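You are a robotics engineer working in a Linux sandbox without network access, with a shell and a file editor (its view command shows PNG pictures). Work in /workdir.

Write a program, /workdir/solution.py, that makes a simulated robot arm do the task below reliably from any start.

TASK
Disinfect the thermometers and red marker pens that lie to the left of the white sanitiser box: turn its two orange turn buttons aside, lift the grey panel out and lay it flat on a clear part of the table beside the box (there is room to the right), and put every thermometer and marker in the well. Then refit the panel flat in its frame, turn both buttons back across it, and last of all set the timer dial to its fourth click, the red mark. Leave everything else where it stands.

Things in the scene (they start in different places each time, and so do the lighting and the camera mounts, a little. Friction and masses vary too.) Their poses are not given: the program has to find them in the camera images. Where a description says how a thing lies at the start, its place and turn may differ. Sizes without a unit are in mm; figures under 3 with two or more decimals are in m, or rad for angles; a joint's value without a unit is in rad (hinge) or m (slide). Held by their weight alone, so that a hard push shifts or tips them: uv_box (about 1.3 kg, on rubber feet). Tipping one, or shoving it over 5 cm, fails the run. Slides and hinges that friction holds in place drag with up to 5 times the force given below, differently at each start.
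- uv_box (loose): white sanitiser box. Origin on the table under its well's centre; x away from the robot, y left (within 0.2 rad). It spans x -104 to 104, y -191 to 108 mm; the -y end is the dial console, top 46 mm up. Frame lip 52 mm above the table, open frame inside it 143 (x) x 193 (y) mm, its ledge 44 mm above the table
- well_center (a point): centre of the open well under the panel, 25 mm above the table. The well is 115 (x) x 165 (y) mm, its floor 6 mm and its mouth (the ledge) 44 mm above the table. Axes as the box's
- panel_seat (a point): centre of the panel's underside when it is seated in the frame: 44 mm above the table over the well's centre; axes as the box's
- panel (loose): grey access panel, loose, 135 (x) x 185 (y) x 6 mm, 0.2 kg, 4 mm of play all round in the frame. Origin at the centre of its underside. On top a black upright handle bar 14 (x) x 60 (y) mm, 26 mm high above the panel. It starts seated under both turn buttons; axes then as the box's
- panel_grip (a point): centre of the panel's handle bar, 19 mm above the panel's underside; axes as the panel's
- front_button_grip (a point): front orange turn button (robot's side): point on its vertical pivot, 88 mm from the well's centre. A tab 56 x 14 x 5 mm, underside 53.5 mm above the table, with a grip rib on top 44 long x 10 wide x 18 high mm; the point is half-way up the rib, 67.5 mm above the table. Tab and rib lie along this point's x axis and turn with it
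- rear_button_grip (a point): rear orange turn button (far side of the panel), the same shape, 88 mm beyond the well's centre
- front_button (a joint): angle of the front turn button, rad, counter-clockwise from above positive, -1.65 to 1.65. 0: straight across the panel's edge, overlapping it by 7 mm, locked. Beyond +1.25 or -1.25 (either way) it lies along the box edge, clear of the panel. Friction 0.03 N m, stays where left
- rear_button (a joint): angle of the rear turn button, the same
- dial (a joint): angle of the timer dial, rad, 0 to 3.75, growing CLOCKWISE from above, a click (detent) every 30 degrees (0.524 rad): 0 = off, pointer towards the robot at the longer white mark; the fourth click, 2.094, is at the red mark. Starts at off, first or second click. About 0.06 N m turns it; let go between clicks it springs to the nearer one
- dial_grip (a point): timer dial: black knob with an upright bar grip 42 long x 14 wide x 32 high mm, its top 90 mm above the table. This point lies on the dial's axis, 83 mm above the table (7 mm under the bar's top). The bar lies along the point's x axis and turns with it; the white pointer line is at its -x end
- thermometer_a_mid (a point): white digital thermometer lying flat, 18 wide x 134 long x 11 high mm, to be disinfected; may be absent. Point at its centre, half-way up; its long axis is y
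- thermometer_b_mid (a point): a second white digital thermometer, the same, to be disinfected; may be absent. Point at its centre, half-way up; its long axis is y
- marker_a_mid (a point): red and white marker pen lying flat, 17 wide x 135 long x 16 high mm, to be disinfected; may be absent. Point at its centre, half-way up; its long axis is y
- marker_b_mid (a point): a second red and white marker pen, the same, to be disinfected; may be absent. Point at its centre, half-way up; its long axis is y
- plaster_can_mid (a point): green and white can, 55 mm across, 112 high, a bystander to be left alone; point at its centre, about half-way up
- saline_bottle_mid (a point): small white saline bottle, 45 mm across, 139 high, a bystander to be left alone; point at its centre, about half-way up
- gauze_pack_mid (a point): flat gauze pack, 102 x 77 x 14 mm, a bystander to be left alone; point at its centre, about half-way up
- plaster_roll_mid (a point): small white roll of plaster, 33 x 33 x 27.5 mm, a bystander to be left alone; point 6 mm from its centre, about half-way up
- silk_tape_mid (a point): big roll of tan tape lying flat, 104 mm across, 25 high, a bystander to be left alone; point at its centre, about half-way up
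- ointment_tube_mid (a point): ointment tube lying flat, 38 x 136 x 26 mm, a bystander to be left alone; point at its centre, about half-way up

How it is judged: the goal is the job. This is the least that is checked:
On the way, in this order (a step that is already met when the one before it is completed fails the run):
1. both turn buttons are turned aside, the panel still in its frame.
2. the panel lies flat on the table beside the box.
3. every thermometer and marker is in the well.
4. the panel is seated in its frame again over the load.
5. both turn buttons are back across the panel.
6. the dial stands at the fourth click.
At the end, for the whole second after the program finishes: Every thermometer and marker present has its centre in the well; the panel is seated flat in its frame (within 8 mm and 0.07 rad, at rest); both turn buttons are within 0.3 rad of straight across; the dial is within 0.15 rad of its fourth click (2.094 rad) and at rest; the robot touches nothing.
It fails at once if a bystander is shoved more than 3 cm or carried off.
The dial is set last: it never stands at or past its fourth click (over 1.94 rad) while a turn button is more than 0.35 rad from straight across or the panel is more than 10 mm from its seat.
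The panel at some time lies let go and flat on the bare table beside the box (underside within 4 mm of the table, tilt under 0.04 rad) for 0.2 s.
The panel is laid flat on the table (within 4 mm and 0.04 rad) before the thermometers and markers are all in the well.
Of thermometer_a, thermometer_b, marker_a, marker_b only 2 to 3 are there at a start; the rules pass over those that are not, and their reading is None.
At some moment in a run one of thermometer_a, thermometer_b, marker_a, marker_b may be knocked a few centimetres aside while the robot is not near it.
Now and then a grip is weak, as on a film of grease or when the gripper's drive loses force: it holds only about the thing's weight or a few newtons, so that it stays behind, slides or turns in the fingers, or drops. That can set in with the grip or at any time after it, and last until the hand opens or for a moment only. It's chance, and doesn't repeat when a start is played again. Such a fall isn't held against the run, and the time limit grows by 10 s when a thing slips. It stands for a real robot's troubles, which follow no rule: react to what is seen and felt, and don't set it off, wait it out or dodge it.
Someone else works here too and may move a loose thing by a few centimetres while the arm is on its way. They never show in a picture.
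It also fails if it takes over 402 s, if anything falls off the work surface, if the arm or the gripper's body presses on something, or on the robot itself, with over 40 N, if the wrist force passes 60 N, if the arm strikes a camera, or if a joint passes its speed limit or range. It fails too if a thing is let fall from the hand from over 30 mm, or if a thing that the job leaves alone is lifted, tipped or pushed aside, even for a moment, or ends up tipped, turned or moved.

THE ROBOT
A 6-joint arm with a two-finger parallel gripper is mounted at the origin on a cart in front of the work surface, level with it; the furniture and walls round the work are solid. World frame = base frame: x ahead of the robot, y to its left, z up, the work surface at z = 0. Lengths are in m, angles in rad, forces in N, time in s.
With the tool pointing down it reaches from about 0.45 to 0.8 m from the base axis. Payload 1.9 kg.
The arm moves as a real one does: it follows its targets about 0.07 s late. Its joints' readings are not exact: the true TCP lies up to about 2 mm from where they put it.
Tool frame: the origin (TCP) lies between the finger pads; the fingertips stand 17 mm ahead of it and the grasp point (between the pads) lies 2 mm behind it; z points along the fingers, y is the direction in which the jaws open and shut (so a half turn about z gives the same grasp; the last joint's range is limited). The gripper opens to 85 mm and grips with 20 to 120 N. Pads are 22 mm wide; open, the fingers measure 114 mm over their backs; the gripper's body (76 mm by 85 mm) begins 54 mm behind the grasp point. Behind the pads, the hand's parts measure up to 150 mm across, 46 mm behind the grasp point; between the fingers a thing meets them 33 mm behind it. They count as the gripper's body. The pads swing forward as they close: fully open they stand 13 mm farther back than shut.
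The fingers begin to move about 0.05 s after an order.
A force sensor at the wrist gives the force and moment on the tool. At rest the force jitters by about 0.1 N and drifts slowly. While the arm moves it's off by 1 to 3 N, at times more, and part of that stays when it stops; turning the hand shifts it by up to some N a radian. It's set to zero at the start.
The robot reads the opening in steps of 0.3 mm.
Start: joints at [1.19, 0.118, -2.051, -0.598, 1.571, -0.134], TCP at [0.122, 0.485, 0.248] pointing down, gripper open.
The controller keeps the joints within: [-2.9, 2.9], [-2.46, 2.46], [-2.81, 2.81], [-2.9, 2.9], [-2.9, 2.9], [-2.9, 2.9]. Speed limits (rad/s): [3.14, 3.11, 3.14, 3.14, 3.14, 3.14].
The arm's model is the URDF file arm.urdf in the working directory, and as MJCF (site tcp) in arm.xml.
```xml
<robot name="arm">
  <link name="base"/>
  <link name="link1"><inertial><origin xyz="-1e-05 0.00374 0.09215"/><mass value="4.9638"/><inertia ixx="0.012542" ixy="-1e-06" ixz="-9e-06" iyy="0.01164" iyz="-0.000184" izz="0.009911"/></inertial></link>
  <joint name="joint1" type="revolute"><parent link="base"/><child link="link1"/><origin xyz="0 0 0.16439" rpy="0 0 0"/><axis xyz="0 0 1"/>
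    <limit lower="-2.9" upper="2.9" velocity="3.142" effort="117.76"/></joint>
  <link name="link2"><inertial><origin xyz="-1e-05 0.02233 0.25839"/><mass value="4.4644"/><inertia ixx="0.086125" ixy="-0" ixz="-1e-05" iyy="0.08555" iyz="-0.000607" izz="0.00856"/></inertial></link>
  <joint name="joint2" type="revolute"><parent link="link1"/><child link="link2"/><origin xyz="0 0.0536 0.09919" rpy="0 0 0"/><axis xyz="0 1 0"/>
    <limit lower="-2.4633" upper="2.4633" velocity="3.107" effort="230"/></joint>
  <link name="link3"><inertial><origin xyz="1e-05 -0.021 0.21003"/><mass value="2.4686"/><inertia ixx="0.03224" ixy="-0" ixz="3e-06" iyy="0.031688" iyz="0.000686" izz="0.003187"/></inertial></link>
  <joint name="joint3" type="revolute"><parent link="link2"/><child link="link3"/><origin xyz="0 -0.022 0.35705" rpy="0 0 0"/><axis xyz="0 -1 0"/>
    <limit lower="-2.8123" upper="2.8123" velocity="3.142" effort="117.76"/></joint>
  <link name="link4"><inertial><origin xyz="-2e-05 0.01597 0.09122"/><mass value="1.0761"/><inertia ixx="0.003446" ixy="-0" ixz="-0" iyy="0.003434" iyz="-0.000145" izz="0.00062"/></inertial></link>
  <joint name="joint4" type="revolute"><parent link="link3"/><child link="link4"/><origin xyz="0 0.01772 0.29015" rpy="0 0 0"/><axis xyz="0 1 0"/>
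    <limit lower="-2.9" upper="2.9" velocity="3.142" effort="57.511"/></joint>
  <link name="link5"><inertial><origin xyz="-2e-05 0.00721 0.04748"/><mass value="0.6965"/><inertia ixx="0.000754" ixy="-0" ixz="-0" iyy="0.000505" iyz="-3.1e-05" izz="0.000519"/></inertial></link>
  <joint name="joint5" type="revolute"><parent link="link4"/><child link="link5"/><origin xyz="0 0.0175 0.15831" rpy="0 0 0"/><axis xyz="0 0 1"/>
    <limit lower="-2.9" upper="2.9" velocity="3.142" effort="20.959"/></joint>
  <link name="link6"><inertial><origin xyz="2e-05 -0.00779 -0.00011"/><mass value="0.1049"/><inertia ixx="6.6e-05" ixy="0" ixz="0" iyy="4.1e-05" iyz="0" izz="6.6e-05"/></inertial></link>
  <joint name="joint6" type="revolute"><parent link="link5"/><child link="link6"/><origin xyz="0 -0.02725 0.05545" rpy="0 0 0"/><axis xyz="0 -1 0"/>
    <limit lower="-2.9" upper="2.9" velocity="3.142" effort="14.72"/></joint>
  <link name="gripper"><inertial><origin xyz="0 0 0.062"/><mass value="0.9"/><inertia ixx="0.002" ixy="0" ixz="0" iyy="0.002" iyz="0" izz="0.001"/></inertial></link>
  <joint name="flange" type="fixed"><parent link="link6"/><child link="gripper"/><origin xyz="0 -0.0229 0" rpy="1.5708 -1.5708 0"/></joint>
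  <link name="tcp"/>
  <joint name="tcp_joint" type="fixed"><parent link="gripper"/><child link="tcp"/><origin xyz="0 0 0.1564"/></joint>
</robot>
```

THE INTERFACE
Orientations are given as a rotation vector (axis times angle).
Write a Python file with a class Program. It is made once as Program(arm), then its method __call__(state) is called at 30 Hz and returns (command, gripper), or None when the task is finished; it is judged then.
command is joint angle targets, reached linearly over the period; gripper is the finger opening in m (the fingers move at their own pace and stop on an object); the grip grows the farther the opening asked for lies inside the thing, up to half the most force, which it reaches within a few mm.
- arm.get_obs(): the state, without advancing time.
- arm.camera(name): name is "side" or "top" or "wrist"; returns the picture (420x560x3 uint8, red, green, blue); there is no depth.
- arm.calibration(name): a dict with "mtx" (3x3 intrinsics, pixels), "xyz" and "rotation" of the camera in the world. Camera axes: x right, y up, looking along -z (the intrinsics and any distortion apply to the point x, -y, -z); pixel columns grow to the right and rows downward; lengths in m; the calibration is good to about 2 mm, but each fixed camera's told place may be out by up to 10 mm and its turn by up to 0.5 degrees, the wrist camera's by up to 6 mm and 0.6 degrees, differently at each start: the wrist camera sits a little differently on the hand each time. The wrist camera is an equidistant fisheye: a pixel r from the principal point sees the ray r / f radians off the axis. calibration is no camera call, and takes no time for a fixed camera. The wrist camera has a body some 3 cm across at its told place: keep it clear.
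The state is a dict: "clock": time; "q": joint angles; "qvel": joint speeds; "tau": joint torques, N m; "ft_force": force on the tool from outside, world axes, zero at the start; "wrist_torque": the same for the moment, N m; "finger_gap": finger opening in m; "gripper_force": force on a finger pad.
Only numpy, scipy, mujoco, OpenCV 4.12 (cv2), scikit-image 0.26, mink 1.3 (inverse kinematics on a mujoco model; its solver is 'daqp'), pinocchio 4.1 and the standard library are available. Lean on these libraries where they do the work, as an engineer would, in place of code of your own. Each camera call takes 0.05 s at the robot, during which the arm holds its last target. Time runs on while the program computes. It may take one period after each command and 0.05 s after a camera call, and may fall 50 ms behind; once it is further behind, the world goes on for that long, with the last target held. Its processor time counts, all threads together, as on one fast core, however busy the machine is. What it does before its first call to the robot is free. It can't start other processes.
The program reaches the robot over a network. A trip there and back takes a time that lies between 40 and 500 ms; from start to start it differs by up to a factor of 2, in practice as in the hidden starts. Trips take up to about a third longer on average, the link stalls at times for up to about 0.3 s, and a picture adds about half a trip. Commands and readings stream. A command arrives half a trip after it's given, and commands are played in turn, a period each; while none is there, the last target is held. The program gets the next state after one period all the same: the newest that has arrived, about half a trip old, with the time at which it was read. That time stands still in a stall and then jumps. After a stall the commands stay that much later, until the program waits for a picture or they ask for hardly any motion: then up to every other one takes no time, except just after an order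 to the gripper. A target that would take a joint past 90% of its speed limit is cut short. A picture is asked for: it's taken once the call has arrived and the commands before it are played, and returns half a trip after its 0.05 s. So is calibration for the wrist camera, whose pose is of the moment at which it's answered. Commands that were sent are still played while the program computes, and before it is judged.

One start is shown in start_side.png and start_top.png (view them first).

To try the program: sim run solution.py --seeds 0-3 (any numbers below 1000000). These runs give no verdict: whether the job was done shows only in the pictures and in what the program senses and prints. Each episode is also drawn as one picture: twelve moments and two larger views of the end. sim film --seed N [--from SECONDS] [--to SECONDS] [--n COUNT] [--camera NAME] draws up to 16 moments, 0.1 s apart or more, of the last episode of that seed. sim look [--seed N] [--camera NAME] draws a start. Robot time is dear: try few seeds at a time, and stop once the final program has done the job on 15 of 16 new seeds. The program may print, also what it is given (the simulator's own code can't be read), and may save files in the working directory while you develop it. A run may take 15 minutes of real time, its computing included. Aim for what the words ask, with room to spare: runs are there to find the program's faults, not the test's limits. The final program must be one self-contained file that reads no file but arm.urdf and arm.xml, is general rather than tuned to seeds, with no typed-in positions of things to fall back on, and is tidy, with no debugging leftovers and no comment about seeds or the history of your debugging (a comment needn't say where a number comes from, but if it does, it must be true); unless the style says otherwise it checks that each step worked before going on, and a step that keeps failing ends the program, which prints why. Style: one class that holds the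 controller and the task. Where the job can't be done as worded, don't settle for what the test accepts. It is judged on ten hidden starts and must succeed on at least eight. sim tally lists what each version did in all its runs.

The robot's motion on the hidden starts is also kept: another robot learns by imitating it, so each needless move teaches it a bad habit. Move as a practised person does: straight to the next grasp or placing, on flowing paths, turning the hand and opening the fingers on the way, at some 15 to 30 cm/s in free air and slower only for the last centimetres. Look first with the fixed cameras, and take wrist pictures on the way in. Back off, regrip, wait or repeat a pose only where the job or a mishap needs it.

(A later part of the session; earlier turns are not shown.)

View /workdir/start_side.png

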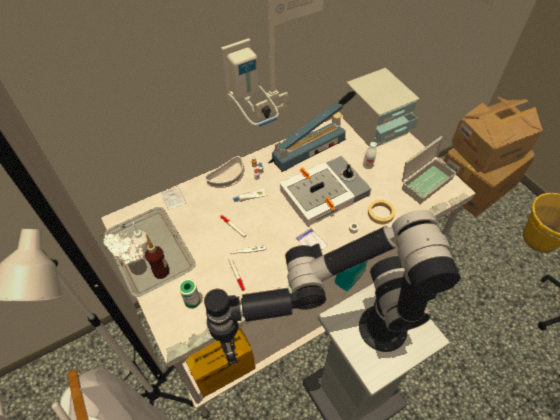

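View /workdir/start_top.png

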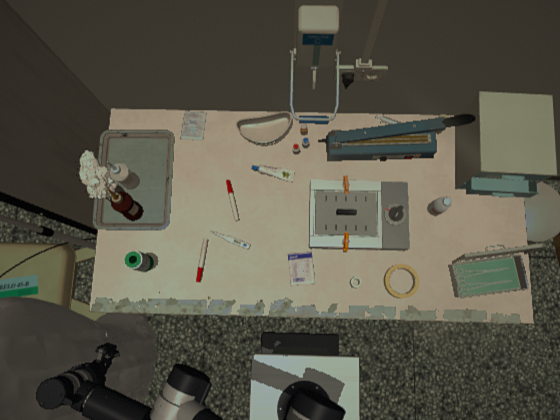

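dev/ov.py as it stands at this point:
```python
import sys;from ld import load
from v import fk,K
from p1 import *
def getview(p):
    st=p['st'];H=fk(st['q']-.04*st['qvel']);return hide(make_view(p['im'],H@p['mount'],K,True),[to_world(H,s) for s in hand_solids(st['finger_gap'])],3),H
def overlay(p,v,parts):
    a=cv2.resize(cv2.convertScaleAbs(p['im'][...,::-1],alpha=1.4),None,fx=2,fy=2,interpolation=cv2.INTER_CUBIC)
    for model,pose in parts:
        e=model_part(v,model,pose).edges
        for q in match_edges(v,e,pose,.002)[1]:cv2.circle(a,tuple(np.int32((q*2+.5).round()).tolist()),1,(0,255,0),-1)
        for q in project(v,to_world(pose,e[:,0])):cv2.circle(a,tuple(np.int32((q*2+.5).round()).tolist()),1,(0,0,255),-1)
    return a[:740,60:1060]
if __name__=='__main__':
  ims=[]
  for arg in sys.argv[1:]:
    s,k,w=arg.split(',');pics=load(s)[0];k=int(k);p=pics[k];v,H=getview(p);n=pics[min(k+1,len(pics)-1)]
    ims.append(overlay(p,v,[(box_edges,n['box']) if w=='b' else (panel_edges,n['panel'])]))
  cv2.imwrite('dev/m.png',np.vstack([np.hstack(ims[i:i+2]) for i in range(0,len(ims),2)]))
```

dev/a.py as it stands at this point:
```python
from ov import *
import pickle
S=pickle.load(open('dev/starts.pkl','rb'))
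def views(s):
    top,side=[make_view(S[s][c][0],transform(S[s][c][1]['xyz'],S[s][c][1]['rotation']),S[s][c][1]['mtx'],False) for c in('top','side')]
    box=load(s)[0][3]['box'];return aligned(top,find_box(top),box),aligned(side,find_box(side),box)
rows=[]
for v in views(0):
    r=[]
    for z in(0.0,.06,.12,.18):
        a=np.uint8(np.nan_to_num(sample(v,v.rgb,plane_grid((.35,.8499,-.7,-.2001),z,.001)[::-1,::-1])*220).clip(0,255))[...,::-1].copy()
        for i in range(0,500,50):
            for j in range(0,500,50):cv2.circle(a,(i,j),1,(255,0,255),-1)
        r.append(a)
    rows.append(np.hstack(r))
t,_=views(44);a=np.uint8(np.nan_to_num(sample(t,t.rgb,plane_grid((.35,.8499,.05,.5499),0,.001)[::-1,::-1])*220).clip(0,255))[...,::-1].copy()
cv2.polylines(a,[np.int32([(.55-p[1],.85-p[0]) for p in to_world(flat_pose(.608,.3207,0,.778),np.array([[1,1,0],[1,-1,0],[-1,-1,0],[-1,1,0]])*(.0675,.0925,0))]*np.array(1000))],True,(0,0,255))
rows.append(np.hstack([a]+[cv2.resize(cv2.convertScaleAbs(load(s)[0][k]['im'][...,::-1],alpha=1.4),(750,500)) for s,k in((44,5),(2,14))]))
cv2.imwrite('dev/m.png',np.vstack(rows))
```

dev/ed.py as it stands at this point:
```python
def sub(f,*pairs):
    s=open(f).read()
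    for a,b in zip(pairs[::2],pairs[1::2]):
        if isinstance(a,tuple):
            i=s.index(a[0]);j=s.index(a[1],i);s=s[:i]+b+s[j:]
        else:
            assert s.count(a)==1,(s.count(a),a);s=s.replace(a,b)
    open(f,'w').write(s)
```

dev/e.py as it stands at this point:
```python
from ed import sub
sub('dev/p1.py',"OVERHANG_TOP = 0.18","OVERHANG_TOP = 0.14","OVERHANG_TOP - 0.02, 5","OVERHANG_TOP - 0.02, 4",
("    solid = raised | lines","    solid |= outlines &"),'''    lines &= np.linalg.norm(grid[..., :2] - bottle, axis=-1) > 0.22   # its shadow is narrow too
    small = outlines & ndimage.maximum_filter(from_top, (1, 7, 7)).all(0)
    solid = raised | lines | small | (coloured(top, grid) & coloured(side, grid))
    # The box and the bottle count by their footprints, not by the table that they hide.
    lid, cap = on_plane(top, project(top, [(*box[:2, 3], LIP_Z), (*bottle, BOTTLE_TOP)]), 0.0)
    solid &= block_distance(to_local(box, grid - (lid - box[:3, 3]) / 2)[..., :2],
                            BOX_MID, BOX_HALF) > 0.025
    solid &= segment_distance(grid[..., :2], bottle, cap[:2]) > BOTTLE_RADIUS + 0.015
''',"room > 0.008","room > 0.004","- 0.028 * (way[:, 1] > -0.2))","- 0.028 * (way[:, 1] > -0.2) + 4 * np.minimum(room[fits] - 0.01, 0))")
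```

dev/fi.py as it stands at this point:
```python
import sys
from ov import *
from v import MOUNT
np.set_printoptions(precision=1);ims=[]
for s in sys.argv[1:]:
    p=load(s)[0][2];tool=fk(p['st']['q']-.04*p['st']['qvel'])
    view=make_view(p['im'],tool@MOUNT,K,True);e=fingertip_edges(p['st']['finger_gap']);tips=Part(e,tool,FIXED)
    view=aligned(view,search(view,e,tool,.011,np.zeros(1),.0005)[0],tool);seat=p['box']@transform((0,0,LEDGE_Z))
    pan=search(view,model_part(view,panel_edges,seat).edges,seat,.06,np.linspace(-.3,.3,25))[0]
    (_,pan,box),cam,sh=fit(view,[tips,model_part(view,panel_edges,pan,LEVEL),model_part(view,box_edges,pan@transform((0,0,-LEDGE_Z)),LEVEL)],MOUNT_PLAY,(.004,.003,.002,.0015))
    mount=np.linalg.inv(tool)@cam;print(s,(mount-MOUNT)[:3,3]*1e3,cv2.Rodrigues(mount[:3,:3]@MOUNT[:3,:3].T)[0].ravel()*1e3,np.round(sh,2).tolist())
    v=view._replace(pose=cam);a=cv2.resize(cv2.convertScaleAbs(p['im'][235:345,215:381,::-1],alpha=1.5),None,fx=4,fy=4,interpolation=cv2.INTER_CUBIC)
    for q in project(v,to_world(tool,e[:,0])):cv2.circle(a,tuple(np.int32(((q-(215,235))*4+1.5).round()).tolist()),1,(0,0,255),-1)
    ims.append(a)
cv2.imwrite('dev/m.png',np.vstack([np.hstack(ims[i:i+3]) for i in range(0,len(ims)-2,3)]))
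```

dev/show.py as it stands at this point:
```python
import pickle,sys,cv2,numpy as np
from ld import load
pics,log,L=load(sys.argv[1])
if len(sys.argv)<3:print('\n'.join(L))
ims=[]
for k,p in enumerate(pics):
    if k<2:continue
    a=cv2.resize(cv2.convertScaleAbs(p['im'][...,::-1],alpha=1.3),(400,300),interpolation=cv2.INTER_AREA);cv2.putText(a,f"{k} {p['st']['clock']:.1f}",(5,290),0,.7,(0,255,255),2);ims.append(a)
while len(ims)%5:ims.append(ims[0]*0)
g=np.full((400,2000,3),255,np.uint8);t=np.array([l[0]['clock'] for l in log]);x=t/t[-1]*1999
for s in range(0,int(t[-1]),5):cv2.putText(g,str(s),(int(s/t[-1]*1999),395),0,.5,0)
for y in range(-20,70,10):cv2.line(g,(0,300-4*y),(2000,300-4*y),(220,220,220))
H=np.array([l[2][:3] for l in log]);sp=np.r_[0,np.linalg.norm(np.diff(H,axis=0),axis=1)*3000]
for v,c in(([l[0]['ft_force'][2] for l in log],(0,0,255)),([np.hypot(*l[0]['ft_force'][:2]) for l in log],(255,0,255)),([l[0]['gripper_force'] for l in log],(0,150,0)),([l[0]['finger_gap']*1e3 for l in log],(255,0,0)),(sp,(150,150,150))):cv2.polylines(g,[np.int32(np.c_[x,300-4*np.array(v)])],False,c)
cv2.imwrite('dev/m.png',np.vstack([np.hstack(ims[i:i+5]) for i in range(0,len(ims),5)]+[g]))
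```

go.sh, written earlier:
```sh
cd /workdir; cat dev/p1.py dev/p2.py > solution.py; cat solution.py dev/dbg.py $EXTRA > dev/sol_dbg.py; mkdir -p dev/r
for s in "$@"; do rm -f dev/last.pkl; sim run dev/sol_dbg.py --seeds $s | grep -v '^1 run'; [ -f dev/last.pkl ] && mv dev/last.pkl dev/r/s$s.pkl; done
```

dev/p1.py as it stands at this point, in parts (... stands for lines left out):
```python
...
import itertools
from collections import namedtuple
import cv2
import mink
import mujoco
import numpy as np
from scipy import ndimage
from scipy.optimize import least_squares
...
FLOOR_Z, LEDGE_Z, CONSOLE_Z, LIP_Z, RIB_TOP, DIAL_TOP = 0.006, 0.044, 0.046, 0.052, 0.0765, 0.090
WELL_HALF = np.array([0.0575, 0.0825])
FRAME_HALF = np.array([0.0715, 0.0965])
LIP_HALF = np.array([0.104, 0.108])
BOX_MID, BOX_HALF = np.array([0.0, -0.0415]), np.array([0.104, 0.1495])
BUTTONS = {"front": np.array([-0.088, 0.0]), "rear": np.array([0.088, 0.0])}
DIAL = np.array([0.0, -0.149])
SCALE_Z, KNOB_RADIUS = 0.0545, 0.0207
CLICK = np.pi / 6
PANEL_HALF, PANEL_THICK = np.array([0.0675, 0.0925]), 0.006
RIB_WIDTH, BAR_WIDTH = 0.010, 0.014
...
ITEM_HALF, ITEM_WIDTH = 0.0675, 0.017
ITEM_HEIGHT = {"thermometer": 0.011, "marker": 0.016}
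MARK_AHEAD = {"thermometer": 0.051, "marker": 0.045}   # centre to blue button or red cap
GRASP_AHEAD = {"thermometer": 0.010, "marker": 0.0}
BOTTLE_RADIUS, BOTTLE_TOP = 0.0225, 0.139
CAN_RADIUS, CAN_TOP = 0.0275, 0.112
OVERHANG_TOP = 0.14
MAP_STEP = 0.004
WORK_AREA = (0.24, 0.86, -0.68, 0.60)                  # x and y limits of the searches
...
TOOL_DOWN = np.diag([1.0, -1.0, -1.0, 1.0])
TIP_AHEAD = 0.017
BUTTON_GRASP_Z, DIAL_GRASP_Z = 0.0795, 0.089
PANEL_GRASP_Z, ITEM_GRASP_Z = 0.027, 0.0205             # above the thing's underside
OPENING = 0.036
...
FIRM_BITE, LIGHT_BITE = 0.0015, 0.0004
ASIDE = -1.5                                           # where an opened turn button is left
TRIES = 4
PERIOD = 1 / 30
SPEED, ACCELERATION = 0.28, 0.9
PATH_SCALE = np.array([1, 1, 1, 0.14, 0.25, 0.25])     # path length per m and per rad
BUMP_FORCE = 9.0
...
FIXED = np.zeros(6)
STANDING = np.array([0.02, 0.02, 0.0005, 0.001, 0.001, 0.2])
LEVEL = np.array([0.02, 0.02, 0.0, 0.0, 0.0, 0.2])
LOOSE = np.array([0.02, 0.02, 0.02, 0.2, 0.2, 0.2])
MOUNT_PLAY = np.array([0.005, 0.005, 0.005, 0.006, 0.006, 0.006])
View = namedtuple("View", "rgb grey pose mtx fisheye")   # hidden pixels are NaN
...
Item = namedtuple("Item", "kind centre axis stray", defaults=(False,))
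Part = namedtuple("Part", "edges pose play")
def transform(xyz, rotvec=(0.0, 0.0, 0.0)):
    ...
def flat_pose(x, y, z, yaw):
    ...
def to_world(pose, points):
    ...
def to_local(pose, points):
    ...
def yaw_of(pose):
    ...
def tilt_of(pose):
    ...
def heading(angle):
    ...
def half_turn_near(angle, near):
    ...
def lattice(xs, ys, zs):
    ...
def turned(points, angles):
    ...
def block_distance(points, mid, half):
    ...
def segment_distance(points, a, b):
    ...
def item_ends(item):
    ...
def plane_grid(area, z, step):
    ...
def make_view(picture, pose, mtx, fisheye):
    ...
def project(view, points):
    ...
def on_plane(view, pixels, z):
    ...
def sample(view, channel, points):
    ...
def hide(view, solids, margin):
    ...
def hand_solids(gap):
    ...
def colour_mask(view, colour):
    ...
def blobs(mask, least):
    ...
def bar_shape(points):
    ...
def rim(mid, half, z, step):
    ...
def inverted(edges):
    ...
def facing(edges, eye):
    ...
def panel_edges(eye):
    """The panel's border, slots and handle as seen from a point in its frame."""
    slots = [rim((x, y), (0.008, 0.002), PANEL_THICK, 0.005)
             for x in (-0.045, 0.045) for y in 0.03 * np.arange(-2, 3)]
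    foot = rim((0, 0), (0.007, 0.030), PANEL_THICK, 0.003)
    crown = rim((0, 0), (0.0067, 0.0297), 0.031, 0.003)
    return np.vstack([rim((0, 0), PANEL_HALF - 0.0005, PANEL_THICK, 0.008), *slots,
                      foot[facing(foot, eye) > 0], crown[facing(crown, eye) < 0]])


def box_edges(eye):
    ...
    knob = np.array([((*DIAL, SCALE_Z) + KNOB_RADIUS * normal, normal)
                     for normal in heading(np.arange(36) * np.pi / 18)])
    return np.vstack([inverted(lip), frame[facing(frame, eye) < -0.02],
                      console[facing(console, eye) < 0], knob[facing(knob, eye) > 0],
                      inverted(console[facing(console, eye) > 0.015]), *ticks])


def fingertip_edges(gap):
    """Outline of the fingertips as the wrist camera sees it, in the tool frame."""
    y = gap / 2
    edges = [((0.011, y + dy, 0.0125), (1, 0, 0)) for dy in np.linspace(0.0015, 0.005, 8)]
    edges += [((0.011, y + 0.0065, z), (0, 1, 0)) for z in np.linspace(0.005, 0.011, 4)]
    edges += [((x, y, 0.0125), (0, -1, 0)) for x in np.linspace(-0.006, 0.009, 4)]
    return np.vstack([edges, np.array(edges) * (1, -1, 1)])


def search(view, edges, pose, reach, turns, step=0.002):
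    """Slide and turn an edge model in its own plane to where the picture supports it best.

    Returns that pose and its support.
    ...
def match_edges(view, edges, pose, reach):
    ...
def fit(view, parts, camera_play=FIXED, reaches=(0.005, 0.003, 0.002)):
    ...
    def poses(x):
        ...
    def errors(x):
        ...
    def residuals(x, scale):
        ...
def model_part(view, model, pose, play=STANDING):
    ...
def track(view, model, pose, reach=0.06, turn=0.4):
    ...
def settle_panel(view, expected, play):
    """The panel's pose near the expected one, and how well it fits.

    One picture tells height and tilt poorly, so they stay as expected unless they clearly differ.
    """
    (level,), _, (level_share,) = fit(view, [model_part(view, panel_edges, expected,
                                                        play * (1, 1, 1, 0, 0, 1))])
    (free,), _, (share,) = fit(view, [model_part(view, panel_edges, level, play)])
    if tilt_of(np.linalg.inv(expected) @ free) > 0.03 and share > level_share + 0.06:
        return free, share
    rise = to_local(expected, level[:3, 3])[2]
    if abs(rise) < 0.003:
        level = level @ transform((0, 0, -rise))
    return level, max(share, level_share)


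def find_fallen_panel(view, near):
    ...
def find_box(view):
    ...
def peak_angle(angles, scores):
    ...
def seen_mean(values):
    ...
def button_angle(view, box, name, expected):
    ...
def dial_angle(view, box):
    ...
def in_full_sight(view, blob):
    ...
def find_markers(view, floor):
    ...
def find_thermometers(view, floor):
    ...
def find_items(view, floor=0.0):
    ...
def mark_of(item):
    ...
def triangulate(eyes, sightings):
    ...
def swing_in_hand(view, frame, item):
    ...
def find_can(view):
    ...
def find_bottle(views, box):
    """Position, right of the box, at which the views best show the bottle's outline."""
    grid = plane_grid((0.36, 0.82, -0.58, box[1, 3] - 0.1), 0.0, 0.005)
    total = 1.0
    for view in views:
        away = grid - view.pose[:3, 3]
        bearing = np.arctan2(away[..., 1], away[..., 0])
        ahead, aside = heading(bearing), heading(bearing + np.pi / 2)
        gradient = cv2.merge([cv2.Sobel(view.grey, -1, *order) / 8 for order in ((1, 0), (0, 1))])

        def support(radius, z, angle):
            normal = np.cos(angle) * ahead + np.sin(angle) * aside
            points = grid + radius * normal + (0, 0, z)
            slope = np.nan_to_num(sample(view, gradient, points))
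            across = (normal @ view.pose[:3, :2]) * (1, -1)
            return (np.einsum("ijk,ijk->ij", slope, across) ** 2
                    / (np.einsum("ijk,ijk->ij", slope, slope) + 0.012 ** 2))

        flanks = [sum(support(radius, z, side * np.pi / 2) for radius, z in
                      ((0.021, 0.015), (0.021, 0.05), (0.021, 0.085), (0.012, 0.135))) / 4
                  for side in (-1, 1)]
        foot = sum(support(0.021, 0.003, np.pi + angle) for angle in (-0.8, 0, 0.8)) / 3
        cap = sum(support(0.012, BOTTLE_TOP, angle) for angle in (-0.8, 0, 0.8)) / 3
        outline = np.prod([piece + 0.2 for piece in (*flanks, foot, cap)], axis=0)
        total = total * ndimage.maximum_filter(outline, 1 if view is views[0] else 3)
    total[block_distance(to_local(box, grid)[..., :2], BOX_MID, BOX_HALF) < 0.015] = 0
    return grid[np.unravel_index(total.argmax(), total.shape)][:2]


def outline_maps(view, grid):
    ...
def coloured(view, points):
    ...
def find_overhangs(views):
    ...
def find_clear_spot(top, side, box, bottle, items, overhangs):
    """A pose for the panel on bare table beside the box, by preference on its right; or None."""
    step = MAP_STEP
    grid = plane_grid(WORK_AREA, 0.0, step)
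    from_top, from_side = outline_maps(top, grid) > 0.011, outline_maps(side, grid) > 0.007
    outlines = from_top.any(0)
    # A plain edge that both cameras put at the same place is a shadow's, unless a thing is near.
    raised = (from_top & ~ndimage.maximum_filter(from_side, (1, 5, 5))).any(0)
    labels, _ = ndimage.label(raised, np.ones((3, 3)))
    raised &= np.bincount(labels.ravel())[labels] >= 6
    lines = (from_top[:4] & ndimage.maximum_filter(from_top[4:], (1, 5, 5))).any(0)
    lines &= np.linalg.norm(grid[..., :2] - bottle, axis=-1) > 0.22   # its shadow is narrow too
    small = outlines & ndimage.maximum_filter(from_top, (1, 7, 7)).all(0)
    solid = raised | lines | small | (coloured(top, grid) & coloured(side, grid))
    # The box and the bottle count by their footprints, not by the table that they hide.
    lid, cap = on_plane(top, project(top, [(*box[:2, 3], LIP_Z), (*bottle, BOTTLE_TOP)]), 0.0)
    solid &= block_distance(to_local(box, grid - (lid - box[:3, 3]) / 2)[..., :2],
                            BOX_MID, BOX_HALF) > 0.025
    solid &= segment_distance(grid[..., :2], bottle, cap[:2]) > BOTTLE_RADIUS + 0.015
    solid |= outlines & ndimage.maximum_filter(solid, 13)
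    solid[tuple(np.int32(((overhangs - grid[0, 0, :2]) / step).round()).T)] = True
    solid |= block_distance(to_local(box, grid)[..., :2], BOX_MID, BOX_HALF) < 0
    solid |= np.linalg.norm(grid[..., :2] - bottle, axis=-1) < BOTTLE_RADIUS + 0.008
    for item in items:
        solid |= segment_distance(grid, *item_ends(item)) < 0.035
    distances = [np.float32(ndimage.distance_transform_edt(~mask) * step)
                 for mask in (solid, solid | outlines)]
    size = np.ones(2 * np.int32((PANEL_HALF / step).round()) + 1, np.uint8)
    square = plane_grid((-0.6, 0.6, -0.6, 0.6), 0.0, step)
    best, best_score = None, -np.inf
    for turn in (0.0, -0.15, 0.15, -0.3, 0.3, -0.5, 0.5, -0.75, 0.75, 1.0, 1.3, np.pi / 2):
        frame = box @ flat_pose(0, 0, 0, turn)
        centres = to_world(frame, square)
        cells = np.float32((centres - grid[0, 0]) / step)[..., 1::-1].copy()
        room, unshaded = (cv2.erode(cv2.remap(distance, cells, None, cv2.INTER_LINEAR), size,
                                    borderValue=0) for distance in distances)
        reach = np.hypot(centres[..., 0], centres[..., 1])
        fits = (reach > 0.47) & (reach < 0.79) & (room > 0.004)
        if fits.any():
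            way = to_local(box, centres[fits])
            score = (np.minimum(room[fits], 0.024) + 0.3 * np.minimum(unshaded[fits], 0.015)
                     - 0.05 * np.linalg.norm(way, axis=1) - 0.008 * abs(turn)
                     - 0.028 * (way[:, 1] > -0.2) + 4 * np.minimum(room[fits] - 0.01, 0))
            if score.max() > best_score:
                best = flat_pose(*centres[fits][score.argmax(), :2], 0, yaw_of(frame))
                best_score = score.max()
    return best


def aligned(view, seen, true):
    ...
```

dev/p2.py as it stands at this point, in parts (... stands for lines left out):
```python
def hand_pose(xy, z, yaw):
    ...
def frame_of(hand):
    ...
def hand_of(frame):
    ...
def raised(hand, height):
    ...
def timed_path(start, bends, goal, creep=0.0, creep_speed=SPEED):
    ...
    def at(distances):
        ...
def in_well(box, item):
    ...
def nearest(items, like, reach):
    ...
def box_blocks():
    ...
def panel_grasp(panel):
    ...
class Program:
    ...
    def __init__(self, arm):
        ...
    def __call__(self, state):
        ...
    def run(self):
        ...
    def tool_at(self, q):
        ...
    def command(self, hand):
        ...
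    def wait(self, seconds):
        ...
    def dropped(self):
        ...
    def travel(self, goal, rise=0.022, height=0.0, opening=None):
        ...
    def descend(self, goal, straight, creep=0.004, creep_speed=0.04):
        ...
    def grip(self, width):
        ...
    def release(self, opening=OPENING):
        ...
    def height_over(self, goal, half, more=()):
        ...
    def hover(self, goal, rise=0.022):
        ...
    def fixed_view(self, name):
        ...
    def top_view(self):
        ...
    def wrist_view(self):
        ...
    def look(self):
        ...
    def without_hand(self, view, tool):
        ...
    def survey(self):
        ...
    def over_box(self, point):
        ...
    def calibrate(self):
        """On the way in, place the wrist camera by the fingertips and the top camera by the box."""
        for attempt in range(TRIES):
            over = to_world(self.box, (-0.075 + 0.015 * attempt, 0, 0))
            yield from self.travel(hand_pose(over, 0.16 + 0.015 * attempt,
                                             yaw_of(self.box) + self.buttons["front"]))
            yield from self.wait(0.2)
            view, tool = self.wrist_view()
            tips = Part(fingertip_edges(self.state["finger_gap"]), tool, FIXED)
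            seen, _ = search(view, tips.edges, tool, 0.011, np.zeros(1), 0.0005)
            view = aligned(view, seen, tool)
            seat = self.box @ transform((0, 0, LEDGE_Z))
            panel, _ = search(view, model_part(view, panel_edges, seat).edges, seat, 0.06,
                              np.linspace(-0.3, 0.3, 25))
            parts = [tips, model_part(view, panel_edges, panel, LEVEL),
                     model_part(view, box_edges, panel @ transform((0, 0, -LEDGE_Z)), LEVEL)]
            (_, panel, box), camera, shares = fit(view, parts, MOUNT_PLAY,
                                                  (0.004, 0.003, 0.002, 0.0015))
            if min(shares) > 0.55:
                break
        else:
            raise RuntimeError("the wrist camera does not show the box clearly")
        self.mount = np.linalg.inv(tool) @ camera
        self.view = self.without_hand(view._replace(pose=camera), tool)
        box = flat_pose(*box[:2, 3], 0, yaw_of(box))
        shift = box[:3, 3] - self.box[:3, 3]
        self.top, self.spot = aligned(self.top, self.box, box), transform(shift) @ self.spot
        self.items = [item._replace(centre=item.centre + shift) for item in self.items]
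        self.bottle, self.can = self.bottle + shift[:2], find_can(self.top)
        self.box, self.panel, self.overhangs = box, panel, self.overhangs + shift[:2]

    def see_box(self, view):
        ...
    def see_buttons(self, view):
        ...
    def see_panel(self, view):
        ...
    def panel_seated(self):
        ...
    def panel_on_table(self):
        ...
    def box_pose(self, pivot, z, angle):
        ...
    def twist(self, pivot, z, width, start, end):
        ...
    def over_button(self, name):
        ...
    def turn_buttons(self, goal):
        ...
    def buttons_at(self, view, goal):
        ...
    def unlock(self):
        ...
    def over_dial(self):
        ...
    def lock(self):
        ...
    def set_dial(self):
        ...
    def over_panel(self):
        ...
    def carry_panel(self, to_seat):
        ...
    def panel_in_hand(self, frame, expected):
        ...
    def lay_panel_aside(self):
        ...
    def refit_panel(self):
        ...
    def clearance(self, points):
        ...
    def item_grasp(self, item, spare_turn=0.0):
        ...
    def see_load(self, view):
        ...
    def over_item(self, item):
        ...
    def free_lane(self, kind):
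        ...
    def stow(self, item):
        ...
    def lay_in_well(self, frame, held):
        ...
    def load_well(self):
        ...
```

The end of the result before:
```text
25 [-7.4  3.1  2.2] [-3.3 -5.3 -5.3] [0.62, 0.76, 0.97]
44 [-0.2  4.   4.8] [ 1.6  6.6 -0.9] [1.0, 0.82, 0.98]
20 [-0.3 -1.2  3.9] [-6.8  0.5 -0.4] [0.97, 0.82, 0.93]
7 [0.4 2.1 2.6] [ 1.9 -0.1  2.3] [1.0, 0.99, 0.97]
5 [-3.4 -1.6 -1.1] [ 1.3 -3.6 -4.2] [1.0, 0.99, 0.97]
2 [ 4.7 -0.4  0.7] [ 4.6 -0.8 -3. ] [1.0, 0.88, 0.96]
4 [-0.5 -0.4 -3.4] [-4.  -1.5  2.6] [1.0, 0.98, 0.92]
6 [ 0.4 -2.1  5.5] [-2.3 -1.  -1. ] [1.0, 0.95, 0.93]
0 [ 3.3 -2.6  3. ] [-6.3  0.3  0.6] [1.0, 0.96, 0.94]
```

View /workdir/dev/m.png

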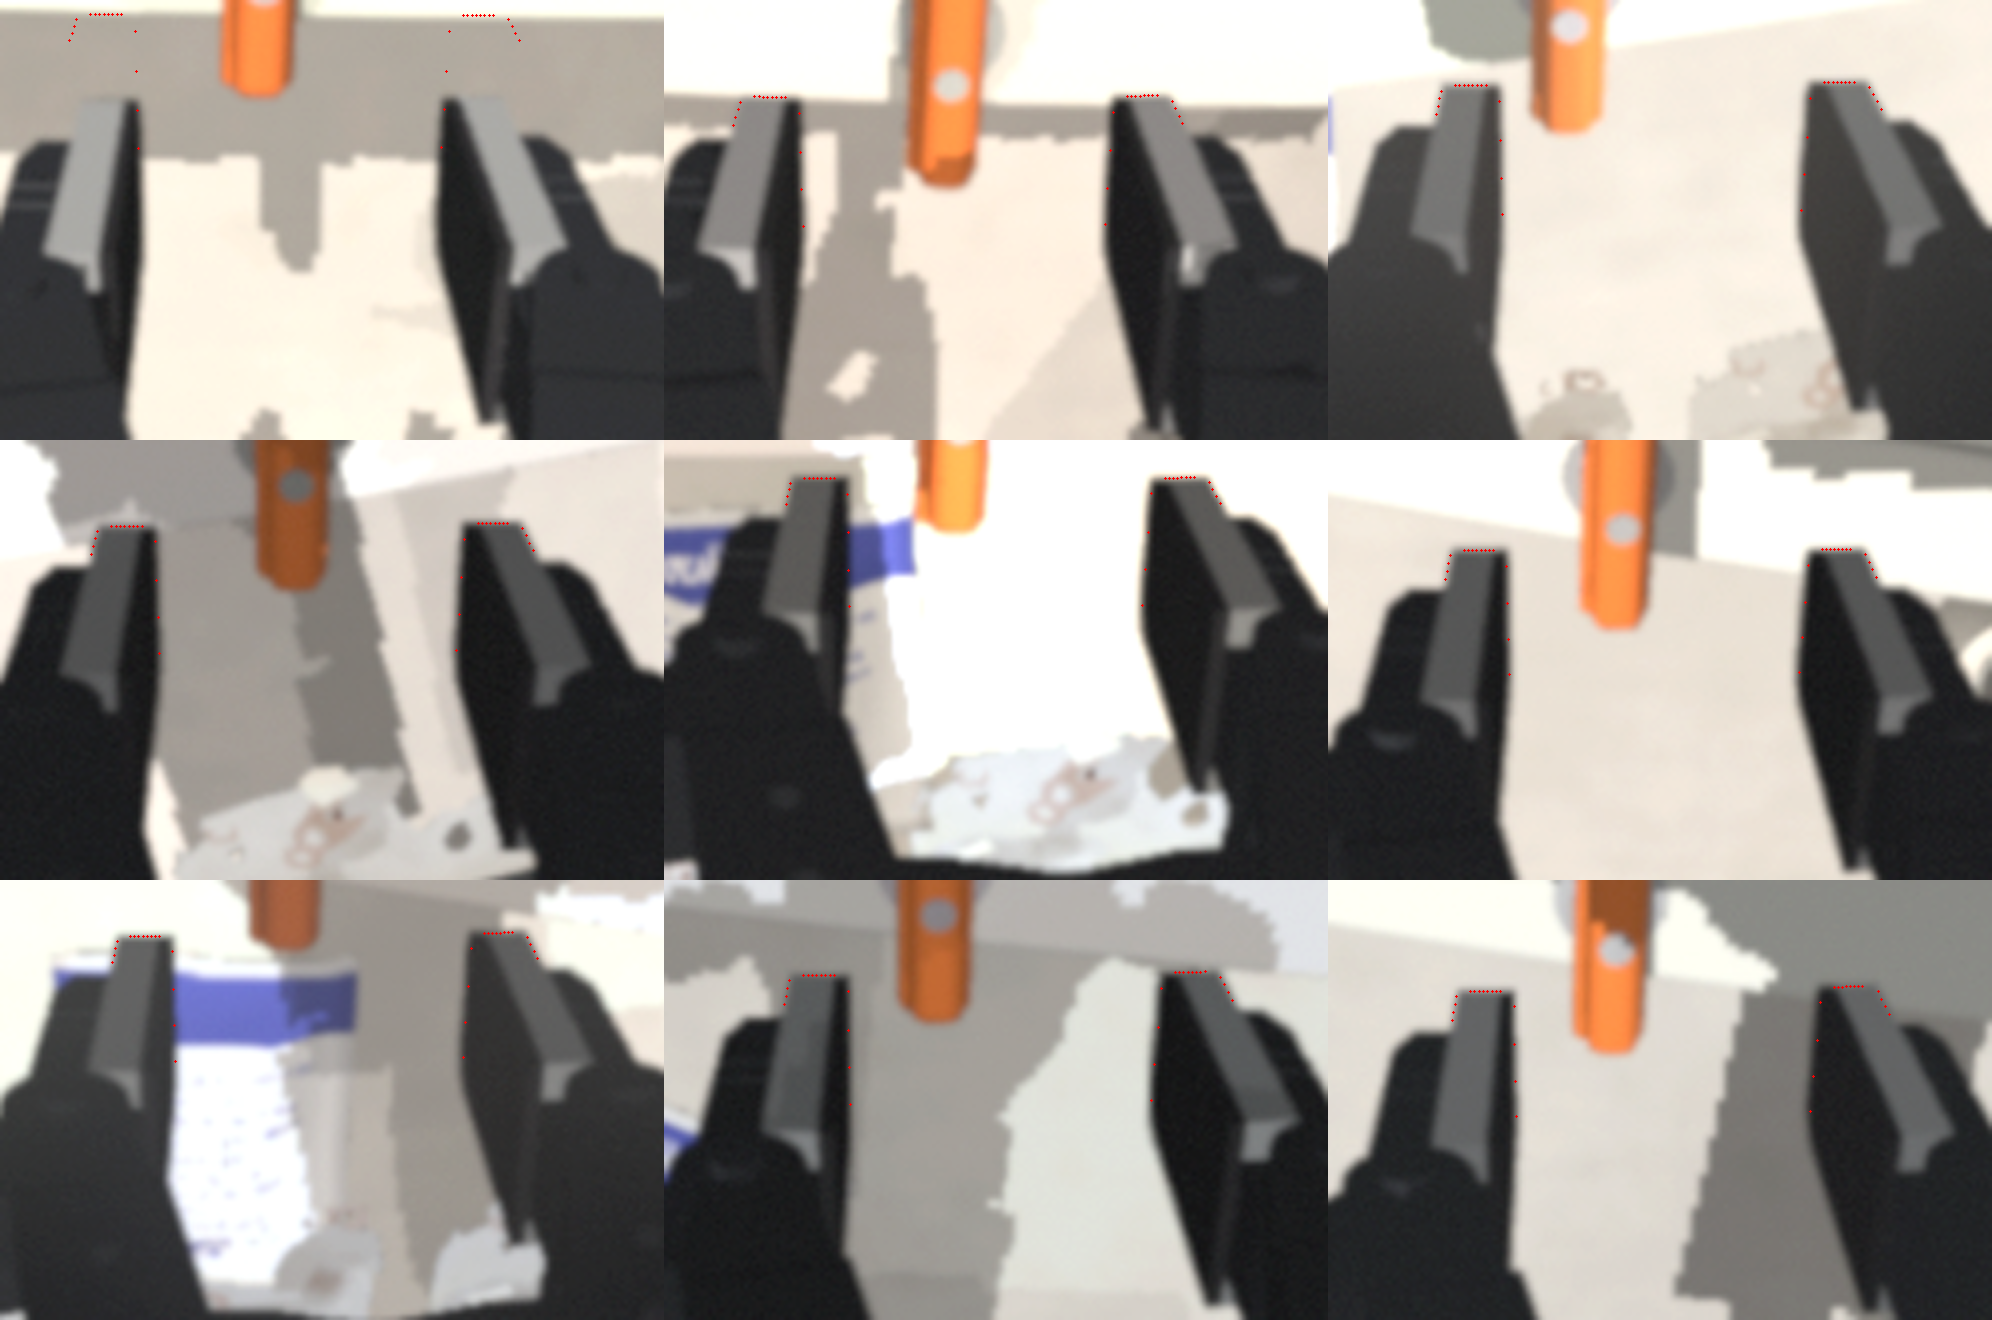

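```bash
cd /workdir; cat > dev/a.py <<'E'
from ov import *
np.set_printoptions(precision=1)
V=[]
for s in(44,20,7,5,2,4,6,0):
    pics=load(s)[0];p=pics[2];tool=fk(p['st']['q']);V.append((make_view(p['im'],tool@pics[3]['mount'],K,True),tool,p['st']['finger_gap']/2))
def probe(name,P,n,r=.003):
    o=np.linspace(-r,r,121);out=[]
    for sg in(1,-1):
        a=[o[ndimage.gaussian_filter1d(sample(v,v.grey,to_world(t,((np.array(P)+(0,g,0)+o[:,None]*n)*(1,sg,1))[None]))[0],5,order=1).argmax()]*1e3 for v,t,g in V];out+=[np.median(a),np.std(a)]
    print(name,P,np.array(out))
for dy in(.008,.009,.010):probe('top',(.0075,dy,.004),(0,0,1),.006)
for z in(-.002,-.006,-.010,-.014,-.018):probe('back',(.0075,.013,z),(0,1,0))
for z in(.010,0,-.01,-.02):probe('far',(-.011,0,z),(0,-1,0))
for x in(-.008,0,.008):probe('tipin',(x,0,.0125),(0,-1,0))
for dy in(.024,.026,.028,.030):probe('pin',(.014,dy,-.028),(0,0,1),.008)
E
python3 dev/a.py
```

```text
top (0.0075, 0.008, 0.004) [4.6 0.4 4.6 0.2]
top (0.0075, 0.009, 0.004) [4.6 0.2 4.5 0.3]
top (0.0075, 0.01, 0.004) [4.5 0.2 4.5 0.3]
back (0.0075, 0.013, -0.002) [-0.   0.1  0.   0.1]
back (0.0075, 0.013, -0.006) [0.  0.1 0.  0.1]
back (0.0075, 0.013, -0.01) [0.1 0.1 0.1 0.1]
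back (0.0075, 0.013, -0.014) [0.1 0.1 0.1 0.1]
back (0.0075, 0.013, -0.018) [2.5 0.2 1.4 0.6]
far (-0.011, 0, 0.01) [-0.7  0.1 -0.4  0.1]
far (-0.011, 0, 0) [-0.7  0.2 -0.4  0.1]
far (-0.011, 0, -0.01) [-0.7  0.1 -0.2  0.5]
far (-0.011, 0, -0.02) [-0.4  0.2  2.3  1. ]
tipin (-0.008, 0, 0.0125) [-0.2  0.2 -0.2  0.1]
tipin (0, 0, 0.0125) [ 0.2  0.1 -0.1  0.1]
tipin (0.008, 0, 0.0125) [ 0.2  0.1 -0.   0.1]
pin (0.014, 0.024, -0.028) [-3.7  0.2 -3.9  0.3]
pin (0.014, 0.026, -0.028) [-4.1  0.2 -3.9  0.3]
pin (0.014, 0.028, -0.028) [-5.3  0.3 -4.9  0.4]
pin (0.014, 0.03, -0.028) [-6.8  0.4 -6.8  0.4]
```

```bash
cd /workdir; cat > dev/e.py <<'E'
from ed import sub
sub('dev/p1.py',("def fingertip_edges","    return np.vstack([edges, np"),'''def fingertip_edges(gap):
    """Outline of the fingers' black parts as the wrist camera sees it, in the tool frame."""
    y = gap / 2
    edges = [((0.0075, y + dy, 0.0086), (1, 0, 0)) for dy in np.linspace(0.0078, 0.0102, 7)]
    edges += [((0.014, y + dy, -0.0319), (1, 0, 0)) for dy in np.linspace(0.0235, 0.026, 5)]
    edges += [((0.0075, y + 0.013, z), (0, 1, 0)) for z in np.linspace(-0.013, 0.001, 7)]
    edges += [((x, y, 0.0125), (0, -1, 0)) for x in np.linspace(-0.006, 0.009, 6)]
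''',"PANEL_THICK, 0.008)","PANEL_THICK, 0.013)","level_share + 0.06","level_share + 0.09","BOX_MID, BOX_HALF) < 0\n    solid |= np.lin","BOX_MID, BOX_HALF) < 0.004\n    solid |= np.lin")
sub('dev/p2.py',"if min(shares) > 0.55:","if shares[0] > 0.75 and min(shares) > 0.55:")
E
PYTHONPATH=dev python3 dev/e.py; python3 dev/fi.py 25 44 20 7 5 2 4 6 0
cat > dev/inj.sh <<'E'
# usage: inj.sh seed '{grip number: "condition on box-frame hand position p"}'
cat > dev/x_inj.py <<F

_Q=Program
class Program(_Q):
    plan=$2; n=0; k=0; was=False; left=0
    def __call__(s,st):
        r=super().__call__(st)
        if r is None: return r
        held=s.held_width is not None
        if held and not s.was: s.k+=1
        s.was=held
        if held and s.k in s.plan and eval(s.plan[s.k],dict(p=to_local(s.box,s.hand[:3]))):
            s.left=6; s.w=s.held_width+.004; del s.plan[s.k]; print('inject',round(st['clock'],1))
        if s.left: s.left-=1; return r[0],s.w
        return r
F
EXTRA=dev/x_inj.py bash dev/go.sh $1
E
bash dev/go.sh 25 44; bash dev/inj.sh 9 '{2:"p[1]<.21",3:"p[1]<.12"}'; python3 dev/show.py 9 q
```

View /workdir/dev/m.png

```text
25 [3.3 3.4 2.4] [-4.9 -5.9  3.3] [0.96, 0.84, 0.96]
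44 [-0.1  4.1  4.9] [1.3 6.  0.4] [0.96, 0.88, 0.98]
20 [-0.5 -1.   3.9] [-6.9  0.2  0. ] [0.98, 0.87, 0.93]
7 [0.3 2.  2.6] [1.  0.1 3.1] [0.98, 0.99, 0.97]
5 [-3.3 -1.5 -1. ] [ 1.2 -4.1 -3.5] [0.98, 0.99, 0.97]
2 [ 4.6 -0.3  0.7] [ 4.8 -1.  -2.3] [1.0, 0.91, 0.96]
4 [-0.7 -0.5 -3.3] [-4.7 -2.   1.8] [0.98, 0.99, 0.92]
6 [ 0.5 -1.9  5.5] [-2.7 -1.3  2. ] [0.96, 0.96, 0.93]
0 [ 3.3 -2.5  3.1] [-7.  -0.   2.4] [0.94, 0.97, 0.94]
seed 25: ran (66.23 s, 0.88 s of it while the program computed)
  peaks (forces smoothed over 0.04 s; joint_speed as a share of its limit): {'wrist_N': 15.66, 'joint_speed': 0.55}
  printed:
    Done: 2 items in the well, panel locked, dial at 2.10 rad.
seed 25 drawn, picture: /workdir/pics/film_27_25.png
seed 44: ran (71.67 s, 0.98 s of it while the program computed)
  peaks (forces smoothed over 0.04 s; joint_speed as a share of its limit): {'wrist_N': 11.08, 'joint_speed': 0.55}; upsets: ['marker_a knocked at 46.1 s']
  printed:
    The thermometer slipped from the fingers.
    Done: 2 items in the well, panel locked, dial at 2.09 rad.
seed 44 drawn, picture: /workdir/pics/film_28_44.png
seed 9: ran (80.04 s, 0.66 s of it while the program computed)
  peaks (forces smoothed over 0.04 s; joint_speed as a share of its limit): {'wrist_N': 21.64, 'joint_speed': 0.55}; upsets: ['thermometer_a was moved 22 mm at 10.6 s', 'marker_a knocked at 41.8 s']
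  printed:
    inject 24.9
    The thermometer slipped from the fingers.
    inject 31.8
    The thermometer slipped from the fingers.
    Stopped: not every thermometer and marker is in the well.
seed 9 drawn, picture: /workdir/pics/film_29_9.png
```

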